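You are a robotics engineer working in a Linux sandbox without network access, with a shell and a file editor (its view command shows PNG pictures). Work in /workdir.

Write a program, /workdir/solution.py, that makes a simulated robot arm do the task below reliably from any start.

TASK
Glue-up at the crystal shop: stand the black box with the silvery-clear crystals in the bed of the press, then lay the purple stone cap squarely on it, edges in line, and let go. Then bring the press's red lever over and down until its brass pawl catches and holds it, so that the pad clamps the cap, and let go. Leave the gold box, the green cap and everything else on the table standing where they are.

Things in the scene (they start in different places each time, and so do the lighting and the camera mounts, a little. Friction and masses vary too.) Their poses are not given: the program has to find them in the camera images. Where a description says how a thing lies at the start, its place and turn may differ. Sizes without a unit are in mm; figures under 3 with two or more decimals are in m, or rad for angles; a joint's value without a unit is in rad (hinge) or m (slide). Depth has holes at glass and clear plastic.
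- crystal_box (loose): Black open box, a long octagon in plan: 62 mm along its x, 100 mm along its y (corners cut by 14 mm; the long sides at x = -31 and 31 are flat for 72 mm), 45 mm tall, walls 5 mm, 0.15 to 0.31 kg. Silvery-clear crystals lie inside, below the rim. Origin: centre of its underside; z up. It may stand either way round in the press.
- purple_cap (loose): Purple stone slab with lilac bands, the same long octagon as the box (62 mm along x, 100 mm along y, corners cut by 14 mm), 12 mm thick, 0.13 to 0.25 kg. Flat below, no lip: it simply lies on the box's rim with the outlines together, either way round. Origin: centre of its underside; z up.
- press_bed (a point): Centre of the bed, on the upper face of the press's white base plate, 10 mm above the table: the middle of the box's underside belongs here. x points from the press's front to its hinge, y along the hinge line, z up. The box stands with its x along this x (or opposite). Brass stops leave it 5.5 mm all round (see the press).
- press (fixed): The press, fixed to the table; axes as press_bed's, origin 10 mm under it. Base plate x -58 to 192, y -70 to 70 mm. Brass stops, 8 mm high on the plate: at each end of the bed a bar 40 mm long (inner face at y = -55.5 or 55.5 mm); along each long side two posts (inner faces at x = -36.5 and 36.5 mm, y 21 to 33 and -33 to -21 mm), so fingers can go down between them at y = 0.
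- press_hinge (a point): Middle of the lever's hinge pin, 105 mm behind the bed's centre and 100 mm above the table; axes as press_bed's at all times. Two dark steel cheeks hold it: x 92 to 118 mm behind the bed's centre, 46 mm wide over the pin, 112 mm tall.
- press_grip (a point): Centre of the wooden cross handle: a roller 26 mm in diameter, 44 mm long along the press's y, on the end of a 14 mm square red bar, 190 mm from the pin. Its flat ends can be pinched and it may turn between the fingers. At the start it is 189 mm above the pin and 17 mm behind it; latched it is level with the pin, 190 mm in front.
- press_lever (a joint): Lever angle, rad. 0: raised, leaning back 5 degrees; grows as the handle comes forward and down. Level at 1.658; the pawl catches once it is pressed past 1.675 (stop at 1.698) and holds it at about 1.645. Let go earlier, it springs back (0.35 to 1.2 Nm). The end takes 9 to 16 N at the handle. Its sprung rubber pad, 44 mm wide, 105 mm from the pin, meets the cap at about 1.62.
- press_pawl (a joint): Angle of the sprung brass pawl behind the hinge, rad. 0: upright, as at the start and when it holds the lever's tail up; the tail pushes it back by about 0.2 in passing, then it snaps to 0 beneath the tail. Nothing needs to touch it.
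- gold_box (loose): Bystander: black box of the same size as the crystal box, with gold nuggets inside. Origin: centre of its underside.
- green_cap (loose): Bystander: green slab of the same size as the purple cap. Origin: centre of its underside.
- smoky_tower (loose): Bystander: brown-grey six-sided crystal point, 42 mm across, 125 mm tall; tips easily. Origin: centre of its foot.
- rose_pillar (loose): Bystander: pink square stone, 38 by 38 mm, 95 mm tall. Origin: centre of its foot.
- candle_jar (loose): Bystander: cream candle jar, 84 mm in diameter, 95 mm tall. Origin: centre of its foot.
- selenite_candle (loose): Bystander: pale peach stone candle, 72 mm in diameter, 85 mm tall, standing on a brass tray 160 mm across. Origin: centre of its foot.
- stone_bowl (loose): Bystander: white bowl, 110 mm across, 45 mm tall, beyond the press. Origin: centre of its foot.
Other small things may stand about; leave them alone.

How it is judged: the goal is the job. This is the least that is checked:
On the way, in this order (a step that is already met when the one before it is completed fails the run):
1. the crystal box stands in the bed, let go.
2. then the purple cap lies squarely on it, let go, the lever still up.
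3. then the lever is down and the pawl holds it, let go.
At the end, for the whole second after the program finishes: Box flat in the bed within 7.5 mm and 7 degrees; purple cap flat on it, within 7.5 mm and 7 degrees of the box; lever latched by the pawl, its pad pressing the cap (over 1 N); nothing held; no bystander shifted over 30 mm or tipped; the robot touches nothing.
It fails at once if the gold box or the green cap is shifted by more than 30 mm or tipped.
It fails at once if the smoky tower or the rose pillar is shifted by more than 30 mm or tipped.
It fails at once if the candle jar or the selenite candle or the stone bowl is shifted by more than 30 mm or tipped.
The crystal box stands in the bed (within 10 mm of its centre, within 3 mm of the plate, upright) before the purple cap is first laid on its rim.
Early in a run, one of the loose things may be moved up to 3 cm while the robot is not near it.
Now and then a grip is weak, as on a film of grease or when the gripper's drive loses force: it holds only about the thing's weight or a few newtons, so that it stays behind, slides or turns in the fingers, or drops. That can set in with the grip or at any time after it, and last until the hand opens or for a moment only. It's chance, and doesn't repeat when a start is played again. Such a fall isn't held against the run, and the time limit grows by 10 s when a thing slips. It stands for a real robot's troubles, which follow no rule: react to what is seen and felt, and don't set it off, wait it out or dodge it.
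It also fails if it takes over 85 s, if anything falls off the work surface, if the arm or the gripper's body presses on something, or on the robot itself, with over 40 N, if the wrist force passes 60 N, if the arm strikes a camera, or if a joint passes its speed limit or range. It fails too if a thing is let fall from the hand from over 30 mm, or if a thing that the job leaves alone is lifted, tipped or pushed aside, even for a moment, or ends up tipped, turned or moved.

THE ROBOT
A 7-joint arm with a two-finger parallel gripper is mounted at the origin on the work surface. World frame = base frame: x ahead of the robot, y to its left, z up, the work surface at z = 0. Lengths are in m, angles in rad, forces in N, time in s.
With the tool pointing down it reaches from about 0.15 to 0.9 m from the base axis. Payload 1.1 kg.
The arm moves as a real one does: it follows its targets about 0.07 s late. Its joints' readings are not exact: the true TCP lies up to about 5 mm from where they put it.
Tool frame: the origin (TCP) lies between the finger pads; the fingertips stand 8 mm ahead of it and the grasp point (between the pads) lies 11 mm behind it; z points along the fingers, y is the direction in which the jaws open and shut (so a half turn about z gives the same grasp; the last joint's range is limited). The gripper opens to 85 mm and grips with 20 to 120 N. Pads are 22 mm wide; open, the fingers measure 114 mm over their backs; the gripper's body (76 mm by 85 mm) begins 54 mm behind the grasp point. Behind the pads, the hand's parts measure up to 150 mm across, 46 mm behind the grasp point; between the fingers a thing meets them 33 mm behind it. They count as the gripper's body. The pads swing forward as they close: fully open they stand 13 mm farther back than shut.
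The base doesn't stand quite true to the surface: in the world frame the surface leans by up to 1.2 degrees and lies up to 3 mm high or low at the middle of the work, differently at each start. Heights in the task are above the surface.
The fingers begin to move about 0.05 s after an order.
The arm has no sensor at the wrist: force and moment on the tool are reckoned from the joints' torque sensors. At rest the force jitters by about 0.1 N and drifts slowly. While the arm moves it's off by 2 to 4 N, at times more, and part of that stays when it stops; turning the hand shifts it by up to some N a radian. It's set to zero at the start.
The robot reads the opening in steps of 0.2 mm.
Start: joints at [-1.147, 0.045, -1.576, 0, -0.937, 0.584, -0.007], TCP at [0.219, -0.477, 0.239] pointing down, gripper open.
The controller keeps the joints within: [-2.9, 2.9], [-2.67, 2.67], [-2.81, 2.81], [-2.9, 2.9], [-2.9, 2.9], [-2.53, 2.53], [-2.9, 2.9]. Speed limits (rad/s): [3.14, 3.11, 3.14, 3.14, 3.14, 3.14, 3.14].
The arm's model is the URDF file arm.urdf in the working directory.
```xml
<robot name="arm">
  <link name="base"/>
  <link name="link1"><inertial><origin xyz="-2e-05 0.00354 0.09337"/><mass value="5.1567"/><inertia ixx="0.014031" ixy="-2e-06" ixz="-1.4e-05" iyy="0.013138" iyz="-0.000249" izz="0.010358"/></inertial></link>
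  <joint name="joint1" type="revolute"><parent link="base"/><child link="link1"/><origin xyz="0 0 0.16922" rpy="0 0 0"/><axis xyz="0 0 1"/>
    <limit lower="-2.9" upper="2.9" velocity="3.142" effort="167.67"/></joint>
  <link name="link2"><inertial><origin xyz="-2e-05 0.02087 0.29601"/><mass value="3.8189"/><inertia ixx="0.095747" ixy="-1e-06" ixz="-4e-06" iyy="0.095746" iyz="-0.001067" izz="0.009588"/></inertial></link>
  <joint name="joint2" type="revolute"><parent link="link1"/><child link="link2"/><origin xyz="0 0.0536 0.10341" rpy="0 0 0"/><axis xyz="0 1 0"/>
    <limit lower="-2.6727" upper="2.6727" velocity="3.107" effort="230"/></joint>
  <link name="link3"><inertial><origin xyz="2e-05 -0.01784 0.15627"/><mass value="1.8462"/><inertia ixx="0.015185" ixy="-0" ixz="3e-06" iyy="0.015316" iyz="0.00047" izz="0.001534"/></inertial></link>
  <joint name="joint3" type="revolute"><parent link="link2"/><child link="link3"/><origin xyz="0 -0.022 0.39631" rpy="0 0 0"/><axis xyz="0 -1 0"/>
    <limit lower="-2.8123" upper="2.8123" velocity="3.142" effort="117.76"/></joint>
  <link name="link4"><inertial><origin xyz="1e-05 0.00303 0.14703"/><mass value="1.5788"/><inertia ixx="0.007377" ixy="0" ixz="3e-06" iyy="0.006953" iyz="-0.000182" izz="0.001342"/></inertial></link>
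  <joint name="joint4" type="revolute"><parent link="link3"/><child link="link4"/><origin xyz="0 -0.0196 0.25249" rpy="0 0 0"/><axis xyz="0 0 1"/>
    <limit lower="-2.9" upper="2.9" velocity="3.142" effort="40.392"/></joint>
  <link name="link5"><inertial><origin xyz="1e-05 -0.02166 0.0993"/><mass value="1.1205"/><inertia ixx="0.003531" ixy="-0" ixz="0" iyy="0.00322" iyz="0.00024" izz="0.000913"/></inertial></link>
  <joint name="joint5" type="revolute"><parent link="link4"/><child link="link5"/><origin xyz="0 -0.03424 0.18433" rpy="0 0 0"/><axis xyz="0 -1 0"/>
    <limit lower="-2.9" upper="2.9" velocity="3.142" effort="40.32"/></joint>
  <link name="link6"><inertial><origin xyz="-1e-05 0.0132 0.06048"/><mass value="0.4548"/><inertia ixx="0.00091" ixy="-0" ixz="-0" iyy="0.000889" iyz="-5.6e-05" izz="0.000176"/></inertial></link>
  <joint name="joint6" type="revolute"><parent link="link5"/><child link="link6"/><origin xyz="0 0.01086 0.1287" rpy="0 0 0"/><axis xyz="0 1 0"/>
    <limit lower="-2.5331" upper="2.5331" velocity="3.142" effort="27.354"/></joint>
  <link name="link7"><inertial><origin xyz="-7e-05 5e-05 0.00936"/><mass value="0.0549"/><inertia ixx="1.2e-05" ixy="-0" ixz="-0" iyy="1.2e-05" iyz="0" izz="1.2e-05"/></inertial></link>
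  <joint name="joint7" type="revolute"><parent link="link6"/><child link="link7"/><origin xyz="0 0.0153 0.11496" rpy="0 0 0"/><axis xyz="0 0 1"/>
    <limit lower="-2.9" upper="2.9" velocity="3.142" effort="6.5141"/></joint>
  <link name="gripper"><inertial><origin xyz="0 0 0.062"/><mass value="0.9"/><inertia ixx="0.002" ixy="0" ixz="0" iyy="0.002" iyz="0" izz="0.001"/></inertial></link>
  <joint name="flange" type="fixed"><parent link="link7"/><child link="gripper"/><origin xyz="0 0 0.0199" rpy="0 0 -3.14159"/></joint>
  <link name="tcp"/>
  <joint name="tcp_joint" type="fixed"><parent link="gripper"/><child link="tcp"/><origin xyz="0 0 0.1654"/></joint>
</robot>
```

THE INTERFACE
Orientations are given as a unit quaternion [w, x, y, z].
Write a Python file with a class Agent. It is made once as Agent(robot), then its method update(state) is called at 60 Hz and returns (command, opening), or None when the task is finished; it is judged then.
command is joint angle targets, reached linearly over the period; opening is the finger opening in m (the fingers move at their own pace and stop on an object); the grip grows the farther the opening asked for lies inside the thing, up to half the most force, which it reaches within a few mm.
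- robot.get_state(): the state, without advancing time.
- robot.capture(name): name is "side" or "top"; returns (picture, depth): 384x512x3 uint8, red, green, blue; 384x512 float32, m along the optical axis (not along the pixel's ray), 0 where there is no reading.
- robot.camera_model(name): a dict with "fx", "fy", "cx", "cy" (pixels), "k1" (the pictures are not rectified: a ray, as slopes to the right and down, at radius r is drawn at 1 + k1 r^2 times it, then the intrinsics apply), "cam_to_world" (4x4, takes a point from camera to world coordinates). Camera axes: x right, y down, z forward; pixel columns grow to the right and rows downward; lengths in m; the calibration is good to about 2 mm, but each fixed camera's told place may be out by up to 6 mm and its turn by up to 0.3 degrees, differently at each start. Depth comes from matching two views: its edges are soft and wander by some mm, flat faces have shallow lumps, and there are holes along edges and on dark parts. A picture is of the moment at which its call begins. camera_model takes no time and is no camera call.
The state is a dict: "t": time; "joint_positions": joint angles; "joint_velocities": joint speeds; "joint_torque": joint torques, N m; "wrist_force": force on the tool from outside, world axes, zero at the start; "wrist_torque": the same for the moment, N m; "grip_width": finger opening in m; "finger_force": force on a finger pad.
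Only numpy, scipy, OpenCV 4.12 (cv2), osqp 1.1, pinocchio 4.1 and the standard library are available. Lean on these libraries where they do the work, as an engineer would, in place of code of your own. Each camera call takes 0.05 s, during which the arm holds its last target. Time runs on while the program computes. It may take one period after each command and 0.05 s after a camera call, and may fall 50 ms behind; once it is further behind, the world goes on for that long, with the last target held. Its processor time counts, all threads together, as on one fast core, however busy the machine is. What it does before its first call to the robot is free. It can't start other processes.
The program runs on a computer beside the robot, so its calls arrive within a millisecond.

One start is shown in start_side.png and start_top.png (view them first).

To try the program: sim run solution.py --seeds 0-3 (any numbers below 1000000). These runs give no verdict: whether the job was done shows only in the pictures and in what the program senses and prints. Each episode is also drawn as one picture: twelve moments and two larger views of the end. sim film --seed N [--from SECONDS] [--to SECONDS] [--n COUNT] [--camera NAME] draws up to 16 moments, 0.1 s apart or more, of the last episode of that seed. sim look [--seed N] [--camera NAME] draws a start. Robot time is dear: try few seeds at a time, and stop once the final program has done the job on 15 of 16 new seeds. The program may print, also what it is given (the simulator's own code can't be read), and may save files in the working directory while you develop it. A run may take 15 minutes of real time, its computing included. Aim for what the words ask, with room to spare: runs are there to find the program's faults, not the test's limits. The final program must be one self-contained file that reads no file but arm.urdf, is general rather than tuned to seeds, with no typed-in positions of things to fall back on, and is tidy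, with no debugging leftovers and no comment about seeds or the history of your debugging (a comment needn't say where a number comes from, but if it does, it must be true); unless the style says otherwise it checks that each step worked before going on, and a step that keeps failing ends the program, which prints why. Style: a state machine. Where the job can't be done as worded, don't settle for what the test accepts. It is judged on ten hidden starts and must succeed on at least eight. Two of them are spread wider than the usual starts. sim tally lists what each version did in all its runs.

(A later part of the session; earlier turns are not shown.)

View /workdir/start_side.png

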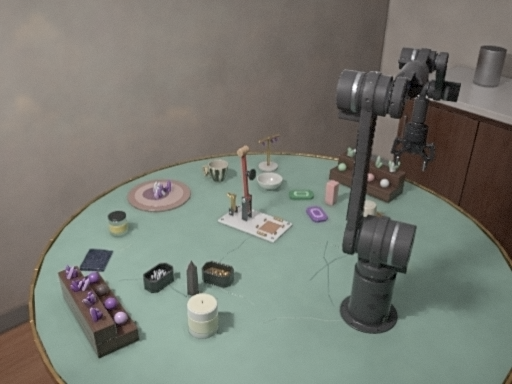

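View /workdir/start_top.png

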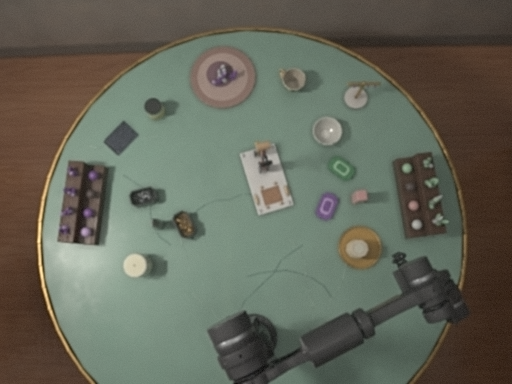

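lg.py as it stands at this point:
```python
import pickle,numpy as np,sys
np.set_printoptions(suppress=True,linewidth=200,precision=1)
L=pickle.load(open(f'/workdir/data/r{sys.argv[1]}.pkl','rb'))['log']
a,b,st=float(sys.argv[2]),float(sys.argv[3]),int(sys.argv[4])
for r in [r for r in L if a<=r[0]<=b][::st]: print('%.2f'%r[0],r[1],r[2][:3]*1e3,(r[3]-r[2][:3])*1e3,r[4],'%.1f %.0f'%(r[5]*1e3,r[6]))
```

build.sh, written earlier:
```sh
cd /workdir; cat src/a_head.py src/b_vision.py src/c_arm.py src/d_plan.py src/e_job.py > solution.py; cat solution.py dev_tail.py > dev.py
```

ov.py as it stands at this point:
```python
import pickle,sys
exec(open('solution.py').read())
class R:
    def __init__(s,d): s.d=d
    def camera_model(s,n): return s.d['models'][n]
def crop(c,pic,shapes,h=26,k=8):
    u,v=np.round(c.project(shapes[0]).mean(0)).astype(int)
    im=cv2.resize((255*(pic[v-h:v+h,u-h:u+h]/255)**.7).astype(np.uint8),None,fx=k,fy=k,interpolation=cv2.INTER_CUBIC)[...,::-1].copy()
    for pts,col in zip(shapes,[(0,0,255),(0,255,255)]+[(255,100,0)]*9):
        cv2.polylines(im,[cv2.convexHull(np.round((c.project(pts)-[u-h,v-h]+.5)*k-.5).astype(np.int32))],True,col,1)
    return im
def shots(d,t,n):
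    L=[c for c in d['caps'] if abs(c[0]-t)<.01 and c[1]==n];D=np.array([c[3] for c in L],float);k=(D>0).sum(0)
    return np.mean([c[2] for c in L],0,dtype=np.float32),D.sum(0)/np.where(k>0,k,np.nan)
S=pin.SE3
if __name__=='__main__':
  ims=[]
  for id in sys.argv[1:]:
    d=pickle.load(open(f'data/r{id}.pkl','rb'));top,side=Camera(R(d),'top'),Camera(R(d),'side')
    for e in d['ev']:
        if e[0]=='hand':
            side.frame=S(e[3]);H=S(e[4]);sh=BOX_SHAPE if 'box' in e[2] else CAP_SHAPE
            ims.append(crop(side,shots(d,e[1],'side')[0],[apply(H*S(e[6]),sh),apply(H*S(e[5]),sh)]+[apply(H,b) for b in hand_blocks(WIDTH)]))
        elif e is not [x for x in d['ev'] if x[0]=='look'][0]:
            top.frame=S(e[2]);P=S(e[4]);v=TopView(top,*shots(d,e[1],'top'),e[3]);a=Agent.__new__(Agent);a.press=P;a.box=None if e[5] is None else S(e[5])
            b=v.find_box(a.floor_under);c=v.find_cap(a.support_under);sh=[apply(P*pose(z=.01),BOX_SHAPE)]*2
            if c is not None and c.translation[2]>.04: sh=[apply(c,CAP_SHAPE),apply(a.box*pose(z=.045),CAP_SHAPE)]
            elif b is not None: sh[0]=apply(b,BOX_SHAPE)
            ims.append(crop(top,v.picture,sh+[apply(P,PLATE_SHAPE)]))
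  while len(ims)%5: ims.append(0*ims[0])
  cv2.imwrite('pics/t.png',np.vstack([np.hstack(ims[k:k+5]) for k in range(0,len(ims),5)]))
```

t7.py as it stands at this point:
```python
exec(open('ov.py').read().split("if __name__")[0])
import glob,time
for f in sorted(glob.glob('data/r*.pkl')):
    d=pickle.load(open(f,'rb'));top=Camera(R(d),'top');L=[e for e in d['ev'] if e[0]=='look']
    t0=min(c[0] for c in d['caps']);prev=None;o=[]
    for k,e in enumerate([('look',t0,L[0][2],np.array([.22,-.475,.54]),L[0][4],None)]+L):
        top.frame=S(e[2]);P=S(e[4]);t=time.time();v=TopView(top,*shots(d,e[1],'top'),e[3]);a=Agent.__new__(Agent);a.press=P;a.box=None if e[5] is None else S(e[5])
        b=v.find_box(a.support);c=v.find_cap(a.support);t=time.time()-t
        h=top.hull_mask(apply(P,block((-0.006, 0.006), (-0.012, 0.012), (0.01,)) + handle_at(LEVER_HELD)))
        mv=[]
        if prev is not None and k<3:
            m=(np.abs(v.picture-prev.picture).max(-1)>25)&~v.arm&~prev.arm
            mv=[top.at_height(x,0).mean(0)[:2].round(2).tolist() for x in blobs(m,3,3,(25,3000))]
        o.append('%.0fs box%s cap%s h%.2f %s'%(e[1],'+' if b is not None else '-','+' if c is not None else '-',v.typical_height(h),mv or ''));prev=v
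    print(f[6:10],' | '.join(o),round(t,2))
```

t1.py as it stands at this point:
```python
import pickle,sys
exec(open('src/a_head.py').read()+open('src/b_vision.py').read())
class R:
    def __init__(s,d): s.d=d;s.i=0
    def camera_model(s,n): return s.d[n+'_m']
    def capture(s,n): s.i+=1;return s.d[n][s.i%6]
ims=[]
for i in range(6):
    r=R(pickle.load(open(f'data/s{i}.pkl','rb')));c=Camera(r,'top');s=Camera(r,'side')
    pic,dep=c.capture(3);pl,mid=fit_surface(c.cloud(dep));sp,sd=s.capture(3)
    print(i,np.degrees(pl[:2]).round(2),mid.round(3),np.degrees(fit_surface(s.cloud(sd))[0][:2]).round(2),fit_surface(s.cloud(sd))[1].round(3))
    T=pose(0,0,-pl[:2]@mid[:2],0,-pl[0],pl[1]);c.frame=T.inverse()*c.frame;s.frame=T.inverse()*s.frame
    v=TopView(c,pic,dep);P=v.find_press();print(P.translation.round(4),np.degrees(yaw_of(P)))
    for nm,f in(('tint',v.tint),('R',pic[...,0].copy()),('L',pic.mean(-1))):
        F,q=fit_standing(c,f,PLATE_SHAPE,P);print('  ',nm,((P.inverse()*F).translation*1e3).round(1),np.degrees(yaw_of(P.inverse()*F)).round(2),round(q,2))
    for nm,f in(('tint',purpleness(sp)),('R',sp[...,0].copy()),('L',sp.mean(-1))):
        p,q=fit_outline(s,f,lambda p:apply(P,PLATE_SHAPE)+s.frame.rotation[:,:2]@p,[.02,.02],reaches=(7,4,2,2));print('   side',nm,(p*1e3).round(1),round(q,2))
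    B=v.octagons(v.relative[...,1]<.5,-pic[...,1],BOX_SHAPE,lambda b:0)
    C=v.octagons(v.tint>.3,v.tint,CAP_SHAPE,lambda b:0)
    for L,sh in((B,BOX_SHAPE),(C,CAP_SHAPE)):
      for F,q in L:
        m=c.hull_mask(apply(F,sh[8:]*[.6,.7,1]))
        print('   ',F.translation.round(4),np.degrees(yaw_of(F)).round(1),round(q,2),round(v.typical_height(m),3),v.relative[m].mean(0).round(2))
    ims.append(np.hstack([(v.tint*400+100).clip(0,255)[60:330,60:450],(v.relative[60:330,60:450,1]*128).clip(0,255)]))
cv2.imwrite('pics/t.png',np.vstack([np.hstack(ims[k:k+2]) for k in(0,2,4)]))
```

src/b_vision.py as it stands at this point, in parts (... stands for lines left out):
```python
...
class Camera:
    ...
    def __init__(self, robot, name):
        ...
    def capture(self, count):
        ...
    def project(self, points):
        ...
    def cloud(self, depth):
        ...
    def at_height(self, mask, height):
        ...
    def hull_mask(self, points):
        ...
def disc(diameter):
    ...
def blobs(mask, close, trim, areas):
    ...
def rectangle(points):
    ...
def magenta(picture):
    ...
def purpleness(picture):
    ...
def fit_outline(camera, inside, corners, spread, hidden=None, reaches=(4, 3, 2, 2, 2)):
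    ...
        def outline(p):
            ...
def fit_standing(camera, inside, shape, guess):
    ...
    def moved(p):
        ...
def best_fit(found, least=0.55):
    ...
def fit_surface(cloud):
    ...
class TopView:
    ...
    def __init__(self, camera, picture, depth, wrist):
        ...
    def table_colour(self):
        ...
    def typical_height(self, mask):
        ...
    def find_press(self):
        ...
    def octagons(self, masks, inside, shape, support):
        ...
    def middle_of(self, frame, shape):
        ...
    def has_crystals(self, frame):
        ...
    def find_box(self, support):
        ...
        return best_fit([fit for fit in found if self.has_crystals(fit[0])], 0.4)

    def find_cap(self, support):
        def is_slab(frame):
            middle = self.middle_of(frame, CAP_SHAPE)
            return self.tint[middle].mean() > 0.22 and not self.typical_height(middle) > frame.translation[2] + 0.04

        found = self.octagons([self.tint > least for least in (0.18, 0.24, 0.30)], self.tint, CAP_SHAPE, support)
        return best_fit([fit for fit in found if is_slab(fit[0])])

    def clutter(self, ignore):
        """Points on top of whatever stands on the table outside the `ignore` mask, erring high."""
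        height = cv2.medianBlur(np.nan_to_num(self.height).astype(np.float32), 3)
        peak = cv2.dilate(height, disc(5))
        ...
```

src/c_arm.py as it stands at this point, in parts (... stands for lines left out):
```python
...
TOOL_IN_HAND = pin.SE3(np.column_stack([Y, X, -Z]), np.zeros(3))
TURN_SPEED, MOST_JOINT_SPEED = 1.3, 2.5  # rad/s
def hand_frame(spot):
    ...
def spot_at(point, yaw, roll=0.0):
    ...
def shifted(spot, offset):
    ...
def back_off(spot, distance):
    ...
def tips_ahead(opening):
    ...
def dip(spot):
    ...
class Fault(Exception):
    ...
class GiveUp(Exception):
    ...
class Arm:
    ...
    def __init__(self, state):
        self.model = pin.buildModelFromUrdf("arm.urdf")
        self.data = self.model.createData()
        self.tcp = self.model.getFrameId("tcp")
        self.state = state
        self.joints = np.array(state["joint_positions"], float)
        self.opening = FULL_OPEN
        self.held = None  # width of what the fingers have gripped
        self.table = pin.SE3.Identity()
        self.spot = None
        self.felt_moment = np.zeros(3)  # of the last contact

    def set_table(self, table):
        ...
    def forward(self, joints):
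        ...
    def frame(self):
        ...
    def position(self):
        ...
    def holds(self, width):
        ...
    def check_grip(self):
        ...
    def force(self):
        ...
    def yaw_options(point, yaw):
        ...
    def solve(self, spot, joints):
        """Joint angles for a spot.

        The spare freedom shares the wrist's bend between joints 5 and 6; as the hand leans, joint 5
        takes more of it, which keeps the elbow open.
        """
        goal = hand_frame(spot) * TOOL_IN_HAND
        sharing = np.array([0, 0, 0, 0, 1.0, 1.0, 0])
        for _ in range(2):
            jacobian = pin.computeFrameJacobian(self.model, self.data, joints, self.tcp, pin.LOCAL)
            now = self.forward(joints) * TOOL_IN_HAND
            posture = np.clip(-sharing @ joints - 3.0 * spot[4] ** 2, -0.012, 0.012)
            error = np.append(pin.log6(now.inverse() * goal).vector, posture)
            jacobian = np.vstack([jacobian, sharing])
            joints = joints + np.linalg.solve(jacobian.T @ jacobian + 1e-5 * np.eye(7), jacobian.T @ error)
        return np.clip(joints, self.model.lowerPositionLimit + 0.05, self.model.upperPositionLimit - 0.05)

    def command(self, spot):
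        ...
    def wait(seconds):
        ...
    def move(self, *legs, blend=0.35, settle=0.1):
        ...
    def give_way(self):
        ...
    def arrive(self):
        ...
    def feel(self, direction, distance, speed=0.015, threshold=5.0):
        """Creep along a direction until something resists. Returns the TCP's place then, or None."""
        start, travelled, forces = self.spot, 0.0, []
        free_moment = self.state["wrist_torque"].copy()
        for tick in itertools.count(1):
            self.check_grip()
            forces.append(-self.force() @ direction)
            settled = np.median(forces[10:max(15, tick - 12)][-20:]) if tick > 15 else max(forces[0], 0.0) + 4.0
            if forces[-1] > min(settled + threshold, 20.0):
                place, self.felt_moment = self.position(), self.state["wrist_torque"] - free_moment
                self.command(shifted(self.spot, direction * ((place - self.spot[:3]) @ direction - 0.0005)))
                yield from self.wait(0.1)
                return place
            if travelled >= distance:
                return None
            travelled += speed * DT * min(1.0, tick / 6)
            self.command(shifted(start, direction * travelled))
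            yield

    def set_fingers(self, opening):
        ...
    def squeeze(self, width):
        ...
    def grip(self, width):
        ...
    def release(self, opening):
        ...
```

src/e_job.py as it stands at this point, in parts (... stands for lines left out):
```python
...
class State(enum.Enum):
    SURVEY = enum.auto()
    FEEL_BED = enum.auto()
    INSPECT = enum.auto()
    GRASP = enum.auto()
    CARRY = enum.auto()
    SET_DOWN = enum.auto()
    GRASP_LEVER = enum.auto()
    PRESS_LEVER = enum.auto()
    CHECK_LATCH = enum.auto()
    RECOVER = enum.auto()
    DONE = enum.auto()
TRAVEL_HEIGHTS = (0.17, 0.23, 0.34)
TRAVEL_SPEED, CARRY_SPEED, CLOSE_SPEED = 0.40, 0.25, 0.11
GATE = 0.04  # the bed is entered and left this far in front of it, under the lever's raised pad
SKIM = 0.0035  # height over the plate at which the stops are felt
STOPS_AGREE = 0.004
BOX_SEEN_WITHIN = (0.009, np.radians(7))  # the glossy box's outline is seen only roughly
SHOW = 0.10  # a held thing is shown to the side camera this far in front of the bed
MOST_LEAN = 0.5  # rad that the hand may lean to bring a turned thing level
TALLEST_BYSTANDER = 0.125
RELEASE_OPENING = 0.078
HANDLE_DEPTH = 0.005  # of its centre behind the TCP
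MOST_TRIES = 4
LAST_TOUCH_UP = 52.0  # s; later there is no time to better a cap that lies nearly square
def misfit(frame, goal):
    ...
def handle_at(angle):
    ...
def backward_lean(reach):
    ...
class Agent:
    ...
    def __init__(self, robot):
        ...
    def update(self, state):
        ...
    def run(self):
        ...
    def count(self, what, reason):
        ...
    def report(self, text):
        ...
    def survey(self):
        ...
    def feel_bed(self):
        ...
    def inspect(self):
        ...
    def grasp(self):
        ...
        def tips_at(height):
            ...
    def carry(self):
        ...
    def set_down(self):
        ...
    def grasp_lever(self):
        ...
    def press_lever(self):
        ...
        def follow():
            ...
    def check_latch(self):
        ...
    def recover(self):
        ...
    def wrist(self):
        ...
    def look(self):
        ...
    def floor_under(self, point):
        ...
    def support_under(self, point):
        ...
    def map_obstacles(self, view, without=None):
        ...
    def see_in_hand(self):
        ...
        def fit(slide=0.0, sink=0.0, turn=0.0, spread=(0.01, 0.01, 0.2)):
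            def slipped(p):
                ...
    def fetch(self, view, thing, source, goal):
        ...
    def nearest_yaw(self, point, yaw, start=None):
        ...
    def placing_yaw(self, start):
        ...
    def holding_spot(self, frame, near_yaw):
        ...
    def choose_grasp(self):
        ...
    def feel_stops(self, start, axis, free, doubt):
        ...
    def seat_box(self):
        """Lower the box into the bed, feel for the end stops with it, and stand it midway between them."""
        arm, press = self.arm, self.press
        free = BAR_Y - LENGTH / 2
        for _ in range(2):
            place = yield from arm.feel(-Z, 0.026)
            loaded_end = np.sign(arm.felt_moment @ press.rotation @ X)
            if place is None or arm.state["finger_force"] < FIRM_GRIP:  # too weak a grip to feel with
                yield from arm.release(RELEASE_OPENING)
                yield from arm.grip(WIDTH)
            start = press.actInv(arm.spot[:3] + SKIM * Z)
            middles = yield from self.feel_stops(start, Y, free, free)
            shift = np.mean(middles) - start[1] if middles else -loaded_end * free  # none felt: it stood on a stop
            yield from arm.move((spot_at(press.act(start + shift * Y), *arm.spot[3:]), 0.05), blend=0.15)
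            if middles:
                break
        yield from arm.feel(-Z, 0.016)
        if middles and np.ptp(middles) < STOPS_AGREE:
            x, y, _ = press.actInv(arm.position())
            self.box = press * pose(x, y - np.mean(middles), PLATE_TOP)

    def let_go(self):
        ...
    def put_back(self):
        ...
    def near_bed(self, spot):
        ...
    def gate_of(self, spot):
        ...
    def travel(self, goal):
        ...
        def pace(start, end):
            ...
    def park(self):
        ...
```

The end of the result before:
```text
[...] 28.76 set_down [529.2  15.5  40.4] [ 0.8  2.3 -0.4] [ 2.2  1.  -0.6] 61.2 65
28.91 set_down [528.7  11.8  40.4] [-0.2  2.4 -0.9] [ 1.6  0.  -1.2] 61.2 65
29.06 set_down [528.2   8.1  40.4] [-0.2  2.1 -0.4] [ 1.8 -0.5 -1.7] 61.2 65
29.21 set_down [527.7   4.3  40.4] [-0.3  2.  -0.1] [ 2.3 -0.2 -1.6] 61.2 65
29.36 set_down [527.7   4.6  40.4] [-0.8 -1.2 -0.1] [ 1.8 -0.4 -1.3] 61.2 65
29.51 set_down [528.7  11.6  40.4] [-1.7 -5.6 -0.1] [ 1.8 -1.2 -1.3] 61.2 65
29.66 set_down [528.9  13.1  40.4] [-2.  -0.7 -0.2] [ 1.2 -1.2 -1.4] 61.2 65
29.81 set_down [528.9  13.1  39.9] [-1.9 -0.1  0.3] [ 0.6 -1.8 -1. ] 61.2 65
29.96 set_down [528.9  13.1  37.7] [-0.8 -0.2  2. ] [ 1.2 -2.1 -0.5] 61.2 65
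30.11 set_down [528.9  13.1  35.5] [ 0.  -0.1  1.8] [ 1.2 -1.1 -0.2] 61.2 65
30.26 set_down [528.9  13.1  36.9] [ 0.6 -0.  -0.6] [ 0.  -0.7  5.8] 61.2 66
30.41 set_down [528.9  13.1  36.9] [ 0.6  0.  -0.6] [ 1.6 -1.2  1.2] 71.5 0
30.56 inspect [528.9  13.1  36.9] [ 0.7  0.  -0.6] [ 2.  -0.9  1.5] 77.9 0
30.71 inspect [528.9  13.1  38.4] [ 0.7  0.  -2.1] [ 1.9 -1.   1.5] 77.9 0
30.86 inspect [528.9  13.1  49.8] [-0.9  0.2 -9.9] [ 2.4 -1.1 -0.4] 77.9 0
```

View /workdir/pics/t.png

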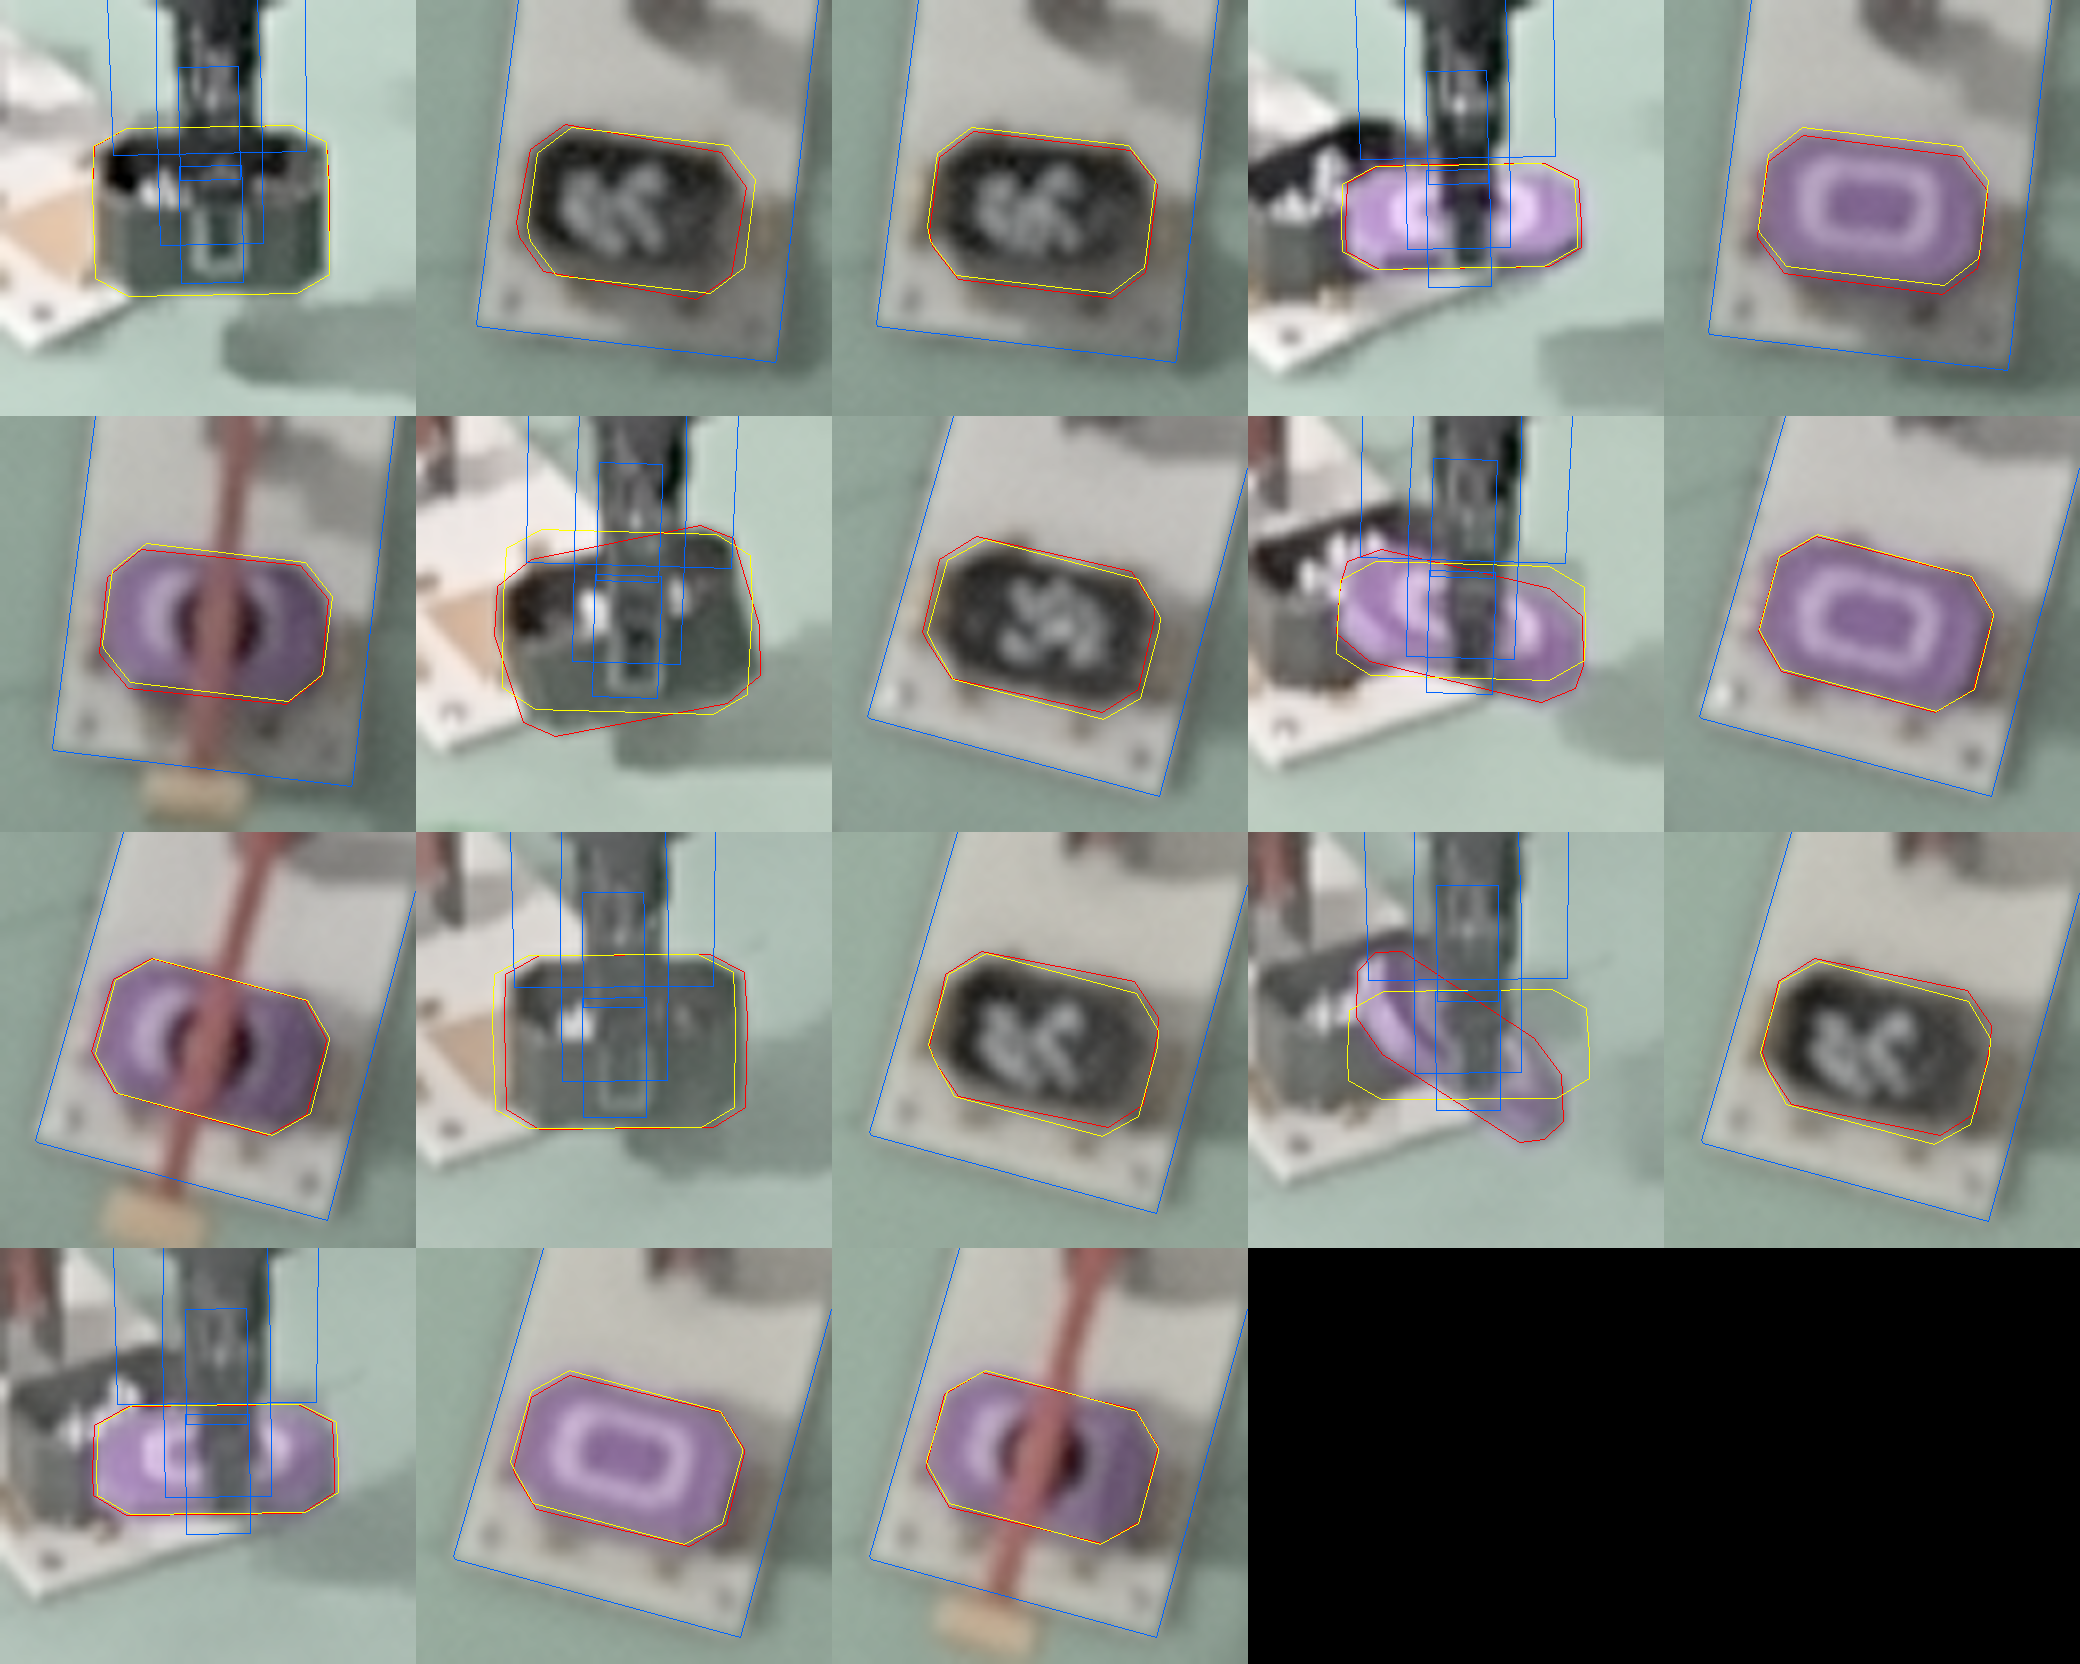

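```bash
cd /workdir; cat > t10.py <<'E'
exec(open('ov.py').read().split("if __name__")[0])
import glob
np.set_printoptions(suppress=True,precision=1,linewidth=200)
res=collections.defaultdict(list)
for f in sorted(glob.glob('data/r*.pkl')):
    try: d=pickle.load(open(f,'rb'))
    except Exception: continue
    top=Camera(R(d),'top');L=[e for e in d['ev'] if e[0]=='look']
    if len(L)<3: continue
    e=L[-2];top.frame=S(e[2]);P=S(e[4]);v=TopView(top,*shots(d,e[1],'top'),e[3]);pic=v.picture
    a=Agent.__new__(Agent);a.press=P;a.box=S(e[5]);c=v.find_cap(a.support_under)
    if c.translation[2]<.04: continue
    o=[]
    for n,ft in dict(tint=v.tint,mag=magenta(pic),relmag=magenta(v.relative),bg=pic[...,2]-pic[...,1],half=magenta(pic)/np.sqrt(pic.mean(-1)+15)).items():
        F,q=fit_standing(top,ft.astype(np.float32),CAP_SHAPE,c);E=a.box.inverse()*F;r=[*(E.translation[:2]*1e3),np.degrees(half_turn(yaw_of(E)))];res[n].append(r);o.append(np.array(r))
    print(f[6:10],*o)
for n,r in res.items(): print(n,np.mean(r,0),np.std(r,0))
E
python3 t10.py
```

```text
1844 [-0.7  2.4  2.1] [1.4 5.1 0.9] [1.1 6.  0.9] [1.3 4.1 1.5] [-0.2  2.8  2.2]
2291 [-1.2 -0.4  0.3] [-0.4  0.4  0. ] [-3.   1.4 -0.3] [-0.4  0.6 -0.4] [-1.  -0.2  0.3]
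4780 [-4.1 -0.1 -0.9] [-1.   1.2 -0.1] [-4.6  1.3  1.7] [-1.2  0.8  0.5] [-3.3  0.1 -0.9]
4920 [-1.4 -1.5  1.5] [-0.4  1.8  1. ] [-2.8  0.8  1.9] [-0.6  0.7  0.9] [-1.2 -0.5  1.3]
5020 [ 1.9 -1.4  1.3] [0.4 0.5 1.6] [-0.1  0.3  3.9] [0.2 0.1 1.5] [ 1.4 -0.3  0.6]
5561 [-0.4 -0.6  0.2] [-0.2  1.5  0.7] [-2.4  1.6  3.1] [-0.4  0.9  0.5] [-0.6  0.1  0.5]
7060 [-3.  -0.3  1.5] [-1.1  1.3 -0.2] [-2.9  2.3 -0.2] [-1.2  1.6  0.3] [-2.3 -0.4  1.2]
7738 [-1.5 -0.8 -0.5] [-0.5  0.4  0.1] [-2.7  0.9 -0.4] [-0.7  0.1 -0.2] [-1.2 -0.5 -0.3]
9764 [-0.6  0.1  0.3] [-0.2  3.7  0.4] [-2.2  1.   2.6] [-0.7  1.8  1.1] [-0.7  0.7  0.1]
tint [-1.2 -0.3  0.7] [1.6 1.1 0.9]
mag [-0.2  1.8  0.5] [0.7 1.5 0.6]
relmag [-2.2  1.7  1.5] [1.6 1.6 1.5]
bg [-0.4  1.2  0.6] [0.7 1.2 0.6]
half [-1.   0.2  0.5] [1.2 1.  0.9]
```

```bash
cd /workdir; python3 - <<'E'
s=open('src/b_vision.py').read()
s=s.replace('''        found = self.octagons([self.tint > least for least in (0.18, 0.24, 0.30)], self.tint, CAP_SHAPE, support)
''','''        masks = [self.tint > least for least in (0.18, 0.24, 0.30)]
        found = self.octagons(masks, self.picture[..., 2] - self.picture[..., 1], CAP_SHAPE, support)
''')
open('src/b_vision.py','w').write(s)
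s=open('src/c_arm.py').read()
s=s.replace('''        free_moment = self.state["wrist_torque"].copy()
''','').replace('''place, self.felt_moment = self.position(), self.state["wrist_torque"] - free_moment''','place = self.position()').replace("        self.felt_moment = np.zeros(3)  # of the last contact\n","")
open('src/c_arm.py','w').write(s)
s=open('src/e_job.py').read()
s=s.replace('''        for _ in range(2):
            place = yield from arm.feel(-Z, 0.026)
            loaded_end = np.sign(arm.felt_moment @ press.rotation @ X)
''','''        for sidestep in (-free, 2 * free, -free):  # for when no stop is felt: the box stood on top of one
            place = yield from arm.feel(-Z, 0.026)
''').replace("if middles else -loaded_end * free  # none felt: it stood on a stop","if middles else sidestep")
open('src/e_job.py','w').write(s)
E
sh build.sh; sim run dev.py --seeds 202,214,219,221,223,209
```

```text
seed 202: ran (58.36 s, 0.81 s of it while the program computed)
  peaks (forces smoothed over 0.04 s; joint_speed as a share of its limit): {'wrist_N': 26.73, 'joint_speed': 0.45}
  printed:
    id 0494
      10.9 felt table ([-6.6, -1.7, -1.6], [0.1, 0.2, 0.0]) press ([489.5, -62.5, 0.0], [0.0, -0.0, 6.5])
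      grasp slide 0 roll 0.00 open 85 gap 19
      17.6 grasped ([509.9, -345.8, 0.0], [0.0, -0.0, 156.5]) 0.06125 60
      in hand ([0.0, 0.0, -20.3], [0.0, -0.0, 0.0]) -> ([0.0, 3.7, -20.4], [-0.0, -0.0, 0.0]) q 0.66 0.66
      box was off by [3.6 3.9]
      let go at ([0.7, -3.9, 9.7], [0.0, 0.1, -180.0])
      grasp slide 0 roll 0.00 open 85 gap 6
      34.7 grasped ([467.1, 386.4, 1.6], [0.0, -0.0, 81.4]) 0.06027 64
      in hand ([0.0, 0.0, -4.3], [0.0, -0.0, 0.0]) -> ([0.0, 6.5, -4.5], [-0.0, -0.0, 0.0]) q 0.98 0.98
      let go at ([0.7, -0.2, 55.3], [0.0, -0.0, -180.0])
     44.2 s  the cap lies on the box, seen 2.3 mm and 1.3 deg off
     56.8 s  the job is done
seed 214: ran (55.88 s, 0.78 s of it while the program computed)
  peaks (forces smoothed over 0.04 s; joint_speed as a share of its limit): {'wrist_N': 28.1, 'joint_speed': 0.46}
  printed:
    id 9089
      11.3 felt table ([0.5, -0.4, -5.9], [0.7, -0.7, 0.0]) press ([469.1, 52.3, 0.0], [0.0, 0.0, -2.9])
      grasp slide 0 roll 0.00 open 85 gap 51
      17.8 grasped ([544.2, -288.8, 0.0], [0.0, -0.0, 172.7]) 0.06125 60
      in hand ([0.0, 0.0, -20.3], [0.0, -0.0, 0.0]) -> ([0.0, -0.1, -20.6], [-0.0, -0.0, 0.0]) q 0.93 0.93
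      box was off by [4.2 4.1]
      let go at ([0.5, -4.1, 9.5], [-0.0, 0.0, 180.0])
      grasp slide 8 roll 0.00 open 85 gap 16
      34.2 grasped ([457.0, 290.7, 1.1], [0.0, -0.0, 110.3]) 0.06027 64
      in hand ([0.0, 8.0, -4.3], [0.0, -0.0, 0.0]) -> ([0.0, 7.5, -4.4], [-0.0, -0.0, 0.0]) q 0.93 0.93
      let go at ([0.8, 0.0, 55.5], [0.0, -0.0, -0.0])
     41.5 s  the cap lies on the box, seen 1.6 mm and 0.7 deg off
     54.3 s  the job is done
seed 219: ran (60.08 s, 0.88 s of it while the program computed)
  peaks (forces smoothed over 0.04 s; joint_speed as a share of its limit): {'wrist_N': 26.98, 'joint_speed': 0.57}
  printed:
    id 3799
      10.7 felt table ([1.0, -6.2, 0.1], [0.5, 0.4, 0.0]) press ([511.3, -86.3, 0.0], [0.0, -0.0, 17.0])
     13.0 s  INSPECT: the crystal box isn't to be seen standing
      grasp slide 0 roll 0.00 open 85 gap 20
      18.5 grasped ([478.5, 324.2, 0.0], [0.0, -0.0, 52.8]) 0.06125 61
      in hand ([0.0, 0.0, -20.3], [0.0, -0.0, 0.0]) -> ([0.0, 1.9, -20.4], [-0.0, -0.0, 0.0]) q 0.67 0.67
      box was off by [1.1 1.2]
      let go at ([0.9, -1.6, 9.3], [0.1, 0.2, 180.0])
      grasp slide 0 roll 0.00 open 85 gap 49
      36.3 grasped ([597.9, 381.5, 0.8], [0.0, -0.0, 8.1]) 0.06027 64
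      in hand ([0.0, 0.0, -4.3], [0.0, -0.0, 0.0]) -> ([0.0, 3.3, -4.6], [-0.0, -0.0, 0.0]) q 0.94 0.94
      let go at ([1.0, -0.4, 55.4], [0.0, 0.0, -180.0])
     45.5 s  the cap lies on the box, seen 1.8 mm and 0.8 deg off
     58.5 s  the job is done
seed 221: ran (56.88 s, 0.72 s of it while the program computed)
  peaks (forces smoothed over 0.04 s; joint_speed as a share of its limit): {'wrist_N': 28.8, 'joint_speed': 0.44}
  printed:
    id 3340
      11.1 felt table ([1.8, -4.2, -2.7], [-0.5, 0.1, 0.0]) press ([544.1, -90.7, 0.0], [0.0, -0.0, 5.6])
      grasp slide 0 roll 0.00 open 85 gap 31
      17.9 grasped ([581.8, -280.7, 0.0], [0.0, -0.0, 164.0]) 0.06125 62
      in hand ([0.0, 0.0, -20.3], [0.0, -0.0, 0.0]) -> ([0.0, -0.1, -20.4], [0.0, -0.0, 0.0]) q 0.98 0.98
      box was off by [-1.  -0.8]
      let go at ([0.3, 0.8, 12.2], [-0.0, -0.0, 180.0])
      grasp slide 0 roll 0.00 open 85 gap 133
      34.9 grasped ([426.2, 120.1, 0.4], [0.0, -0.0, 39.6]) 0.06027 63
      in hand ([0.0, 0.0, -4.3], [0.0, -0.0, 0.0]) -> ([0.0, 0.9, -4.4], [-0.0, -0.0, 0.0]) q 0.88 0.88
      let go at ([0.5, 0.0, 56.2], [-0.0, 0.0, -180.0])
     42.5 s  the cap lies on the box, seen 0.4 mm and 1.4 deg off
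     55.3 s  the job is done
seed 223: ran (54.76 s, 0.81 s of it while the program computed)
  peaks (forces smoothed over 0.04 s; joint_speed as a share of its limit): {'wrist_N': 29.02, 'joint_speed': 0.48}
  printed:
    id 9178
      11.0 felt table ([-6.5, -12.6, -11.9], [0.0, -1.0, 0.0]) press ([541.1, 121.3, 0.0], [0.0, 0.0, -15.8])
      grasp slide 8 roll 0.00 open 85 gap 16
      17.5 grasped ([361.5, 297.0, 0.0], [0.0, -0.0, 173.9]) 0.06125 60
      in hand ([0.0, -8.0, -20.3], [0.0, -0.0, 0.0]) -> ([0.0, -8.1, -20.6], [0.0, -0.0, 0.0]) q 0.76 0.76
      box was off by [2.9 3.2]
      let go at ([-0.1, -3.1, 8.8], [0.0, -0.1, 180.0])
      grasp slide 0 roll 0.00 open 85 gap 141
      33.0 grasped ([487.3, -100.5, 1.2], [0.0, -0.0, 167.7]) 0.06027 64
      in hand ([0.0, 0.0, -4.3], [0.0, -0.0, 0.0]) -> ([0.0, 0.2, -4.5], [0.0, -0.0, 0.0]) q 0.91 0.91
      let go at ([0.0, -0.2, 55.6], [0.0, -0.0, 180.0])
     40.5 s  the cap lies on the box, seen 1.2 mm and 0.5 deg off
     53.2 s  the job is done
seed 209: ran (56.64 s, 0.68 s of it while the program computed)
  peaks (forces smoothed over 0.04 s; joint_speed as a share of its limit): {'wrist_N': 26.62, 'joint_speed': 0.55}
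  printed:
    id 6691
      11.1 felt table ([-4.6, 5.4, 5.5], [-0.4, 0.5, 0.0]) press ([495.9, 78.5, 0.0], [0.0, 0.0, -17.1])
      grasp slide 0 roll 0.00 open 85 gap 57
      18.2 grasped ([380.3, 225.7, 0.0], [0.0, -0.0, 128.7]) 0.06125 60
      in hand ([0.0, 0.0, -20.3], [0.0, -0.0, 0.0]) -> ([0.0, 0.7, -20.6], [-0.0, -0.0, 0.0]) q 0.95 0.95
      box was off by [2.4 2.7]
      let go at ([0.6, -2.2, 8.2], [0.0, 0.0, -0.0])
      grasp slide 16 roll -0.30 open 85 gap 6
      33.8 grasped ([360.3, -323.4, -1.4], [0.0, -0.0, 15.0]) 0.060024999999999995 64
      in hand ([0.0, -13.0, -12.0], [17.2, -0.0, 0.0]) -> ([0.0, -6.2, -16.4], [25.8, -0.0, 0.0]) q 0.32 0.88
      let go at ([0.7, 0.0, 55.4], [-0.1, 0.0, 0.0])
     42.7 s  the cap lies on the box, seen 1.6 mm and 0.7 deg off
     55.1 s  the job is done
seed 202 drawn, picture: /workdir/pics/film_37_202.png
seed 209 drawn, picture: /workdir/pics/film_37_209.png
seed 214 drawn, picture: /workdir/pics/film_37_214.png
seed 219 drawn, picture: /workdir/pics/film_37_219.png
seed 221 drawn, picture: /workdir/pics/film_37_221.png
seed 223 drawn, picture: /workdir/pics/film_37_223.png
6 run
```

```bash
cd /workdir; sim tally | tail -8; python3 lg.py 6691 32.4 36.6 8; cat > t11.py <<'E'
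exec(open('ov.py').read().split("if __name__")[0])
d=pickle.load(open('data/r3799.pkl','rb'));top=Camera(R(d),'top');ims=[]
for e in [e for e in d['ev'] if e[0]=='look'][:2]:
    top.frame=S(e[2]);P=S(e[4]);v=TopView(top,*shots(d,e[1],'top'),e[3]);a=Agent.__new__(Agent);a.press=P
    F=pose(.4785,.3242,0,np.radians(52.8));u,w=top.project(F.translation).astype(int);print(v.has_crystals(F))
    row=[crop(top,v.picture,[apply(F,BOX_SHAPE)],h=30,k=5)]
    for m in(.3,.38,.46,.54,.62):
        mk=v.relative[...,1]<m;row.append(cv2.resize(np.dstack([mk[w-30:w+30,u-30:u+30]*np.uint8(255)]*3),None,fx=5,fy=5,interpolation=0))
        print(m,[(np.round(rectangle(top.at_height(b,.02))[1:3],3)) for b in blobs(mk,5,7,(100,2000)) if b[w-8:w+8,u-8:u+8].any()],[round(q,2) for G,q in v.octagons([mk],-v.picture[...,1],BOX_SHAPE,a.floor_under) if misfit(G,F)[0]<.03])
    ims.append(np.hstack(row))
cv2.imwrite('pics/t.png',np.vstack(ims))
E
python3 t11.py; sim film --seed 209 --from 32 --to 35.5 --n 6 --camera side
```

View /workdir/pics/t.png

```text
version 6, dev.py: 2 runs, on seeds 2-3; peak wrist force 32 N, highest fall 0 mm, largest shift of a thing to be left alone 0 mm
version 7, dev.py: 6 runs, on seeds 4-9; peak wrist force 33 N, highest fall 0 mm, largest shift of a thing to be left alone 0 mm
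version 8, inj.py: 5 runs, on seeds 0,2-5; peak wrist force 32 N, highest fall 46 mm, largest shift of a thing to be left alone 0 mm
version 9, lev.py: 1 runs, on seeds 3; peak wrist force 36 N, highest fall 0 mm, largest shift of a thing to be left alone 0 mm
version 10, lev.py: 1 runs, on seeds 3; peak wrist force 22 N, highest fall 0 mm, largest shift of a thing to be left alone 0 mm
version 11, inj.py: 4 runs, on seeds 0,2,4-5; peak wrist force 31 N, highest fall 1 mm, largest shift of a thing to be left alone 0 mm
version 12, dev.py: 6 runs, on seeds 202,209,214,219,221,223; peak wrist force 29 N, highest fall 0 mm, largest shift of a thing to be left alone 0 mm
The program as it stands hasn't run.
32.41 grasp [ 356.2 -307.9   -2.9] [ 0.  -0.  -0.5] [ 0.3 -3.5  7.1] 85.0 3
32.54 grasp [ 356.2 -307.9   -2.8] [ 0.  -0.1 -0.7] [-0.2  0.7 15.8] 85.0 7
32.67 grasp [ 356.2 -307.9    2.1] [ 0.  -0.1 -5.5] [-0.1  0.2  9.3] 85.0 4
32.81 grasp [ 356.2 -307.9    6.2] [-1.8  0.5 -5.5] [ 0.4 -4.3  0.4] 85.0 0
32.94 grasp [ 356.2 -307.9    6.2] [-1.4  0.6 -2.4] [-0.3 -3.9  0.2] 85.0 0
33.08 grasp [ 356.2 -307.9    6.2] [-0.8  0.3 -1.4] [-0.6 -3.8  0.3] 85.0 0
33.21 grasp [ 356.2 -307.9    6.2] [-0.4  0.1 -0.7] [-0.4 -4.   0.3] 74.2 0
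33.34 grasp [ 356.2 -307.9    6.2] [-0.1  0.  -0.3] [-0.8 -3.4  0.2] 63.5 0
33.48 grasp [ 356.2 -307.9    6.2] [ 0.3 -0.2  0.3] [-0.8 -3.3  1.9] 60.8 39
33.61 grasp [ 356.2 -307.9    6.2] [ 0.5 -0.4  0.5] [-1.1 -3.3  2. ] 60.0 64
33.74 grasp [ 356.2 -307.9    6.2] [ 0.5 -0.4  0.5] [-1.2 -3.3  1.9] 60.0 64
33.88 carry [ 356.2 -307.9    6.8] [ 0.5 -0.4 -0.1] [-1.  -3.3  1.9] 60.0 64
34.01 carry [ 356.2 -307.9   15.2] [-1.2  0.7 -7.2] [-0.  -4.3 -1.6] 60.0 65
34.14 carry [ 356.2 -307.9   31.2] [ -1.6   0.8 -11.3] [ 0.  -4.3 -2.1] 60.0 65
34.27 carry [ 356.2 -307.9   47.8] [ 0.1 -0.3 -9.3] [ 1.1 -3.4 -2.2] 60.0 65
34.41 carry [ 356.2 -307.5   64.3] [ 0.  -0.9 -8.7] [ 0.4 -3.5 -1.8] 60.0 65
34.54 carry [ 357.4 -296.4   75. ] [-1.4 -9.9 -4.4] [-0.9 -6.8 -0.6] 60.0 65
34.67 carry [ 360.5 -268.1   76.6] [ -1.4 -18.9   1.3] [-0.2 -5.2  0.1] 60.0 65
34.81 carry [ 364.  -236.9   76.6] [  0.3 -19.5   2.7] [ 2.1 -5.2 -0.7] 60.0 65
34.94 carry [ 367.4 -205.7   76.6] [ -1.2 -17.9   2.2] [-0.5 -3.8 -2.6] 60.0 65
35.08 carry [ 370.8 -174.5   76.6] [ -1.  -18.    2.6] [-0.6 -3.3 -1.7] 60.0 65
35.21 carry [ 374.3 -143.2   76.6] [ -0.8 -19.6   3.2] [-2.1 -5.1 -0.2] 60.0 65
35.34 carry [ 377.7 -112.    76.6] [ -0.7 -19.3   3. ] [-0.1 -4.3 -1.1] 60.0 65
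35.48 carry [381.1 -80.8  76.6] [ -0.6 -19.3   3. ] [-0.5 -4.  -1.4] 60.0 65
35.61 carry [384.6 -49.6  76.6] [ -0.5 -19.2   2.9] [-0.5 -3.8 -1.4] 60.0 65
35.74 carry [388.  -18.3  76.6] [ -0.6 -19.2   3. ] [-1.5 -4.1 -0.7] 61.7 9
35.88 carry [392.5  13.6  76.6] [ -1.1 -19.7   2.9] [-1.8 -3.9 -0.5] 59.0 65
36.01 carry [398.1  46.4  76.6] [ -1.6 -20.2   2.9] [-0.9 -3.  -1.2] 59.0 65
36.14 carry [403.9  79.2  76.6] [ -1.7 -20.1   3.1] [-1.3 -4.  -0.8] 59.0 65
36.27 carry [409.  108.5  76.6] [ -1.1 -16.6   3.2] [-1.3 -3.7 -1. ] 59.0 65
36.41 carry [410.9 119.4  76.6] [ 1.4 -3.2  2.8] [-0.4 -1.8 -1.5] 59.0 65
36.54 carry [411.  119.8  76.6] [0.9 0.4 1.6] [-0.5 -3.7 -2.3] 59.0 65
True
0.3 [] []
0.38 [] []
0.46 [] []
0.54 [array([0.077, 0.132])] []
0.62 [array([0.084, 0.162])] []
True
0.3 [] []
0.38 [] []
0.46 [array([0.053, 0.085])] [np.float64(0.75)]
0.54 [array([0.075, 0.132])] []
0.62 [array([0.084, 0.158])] []
picture: /workdir/pics/part_1_209.png
```

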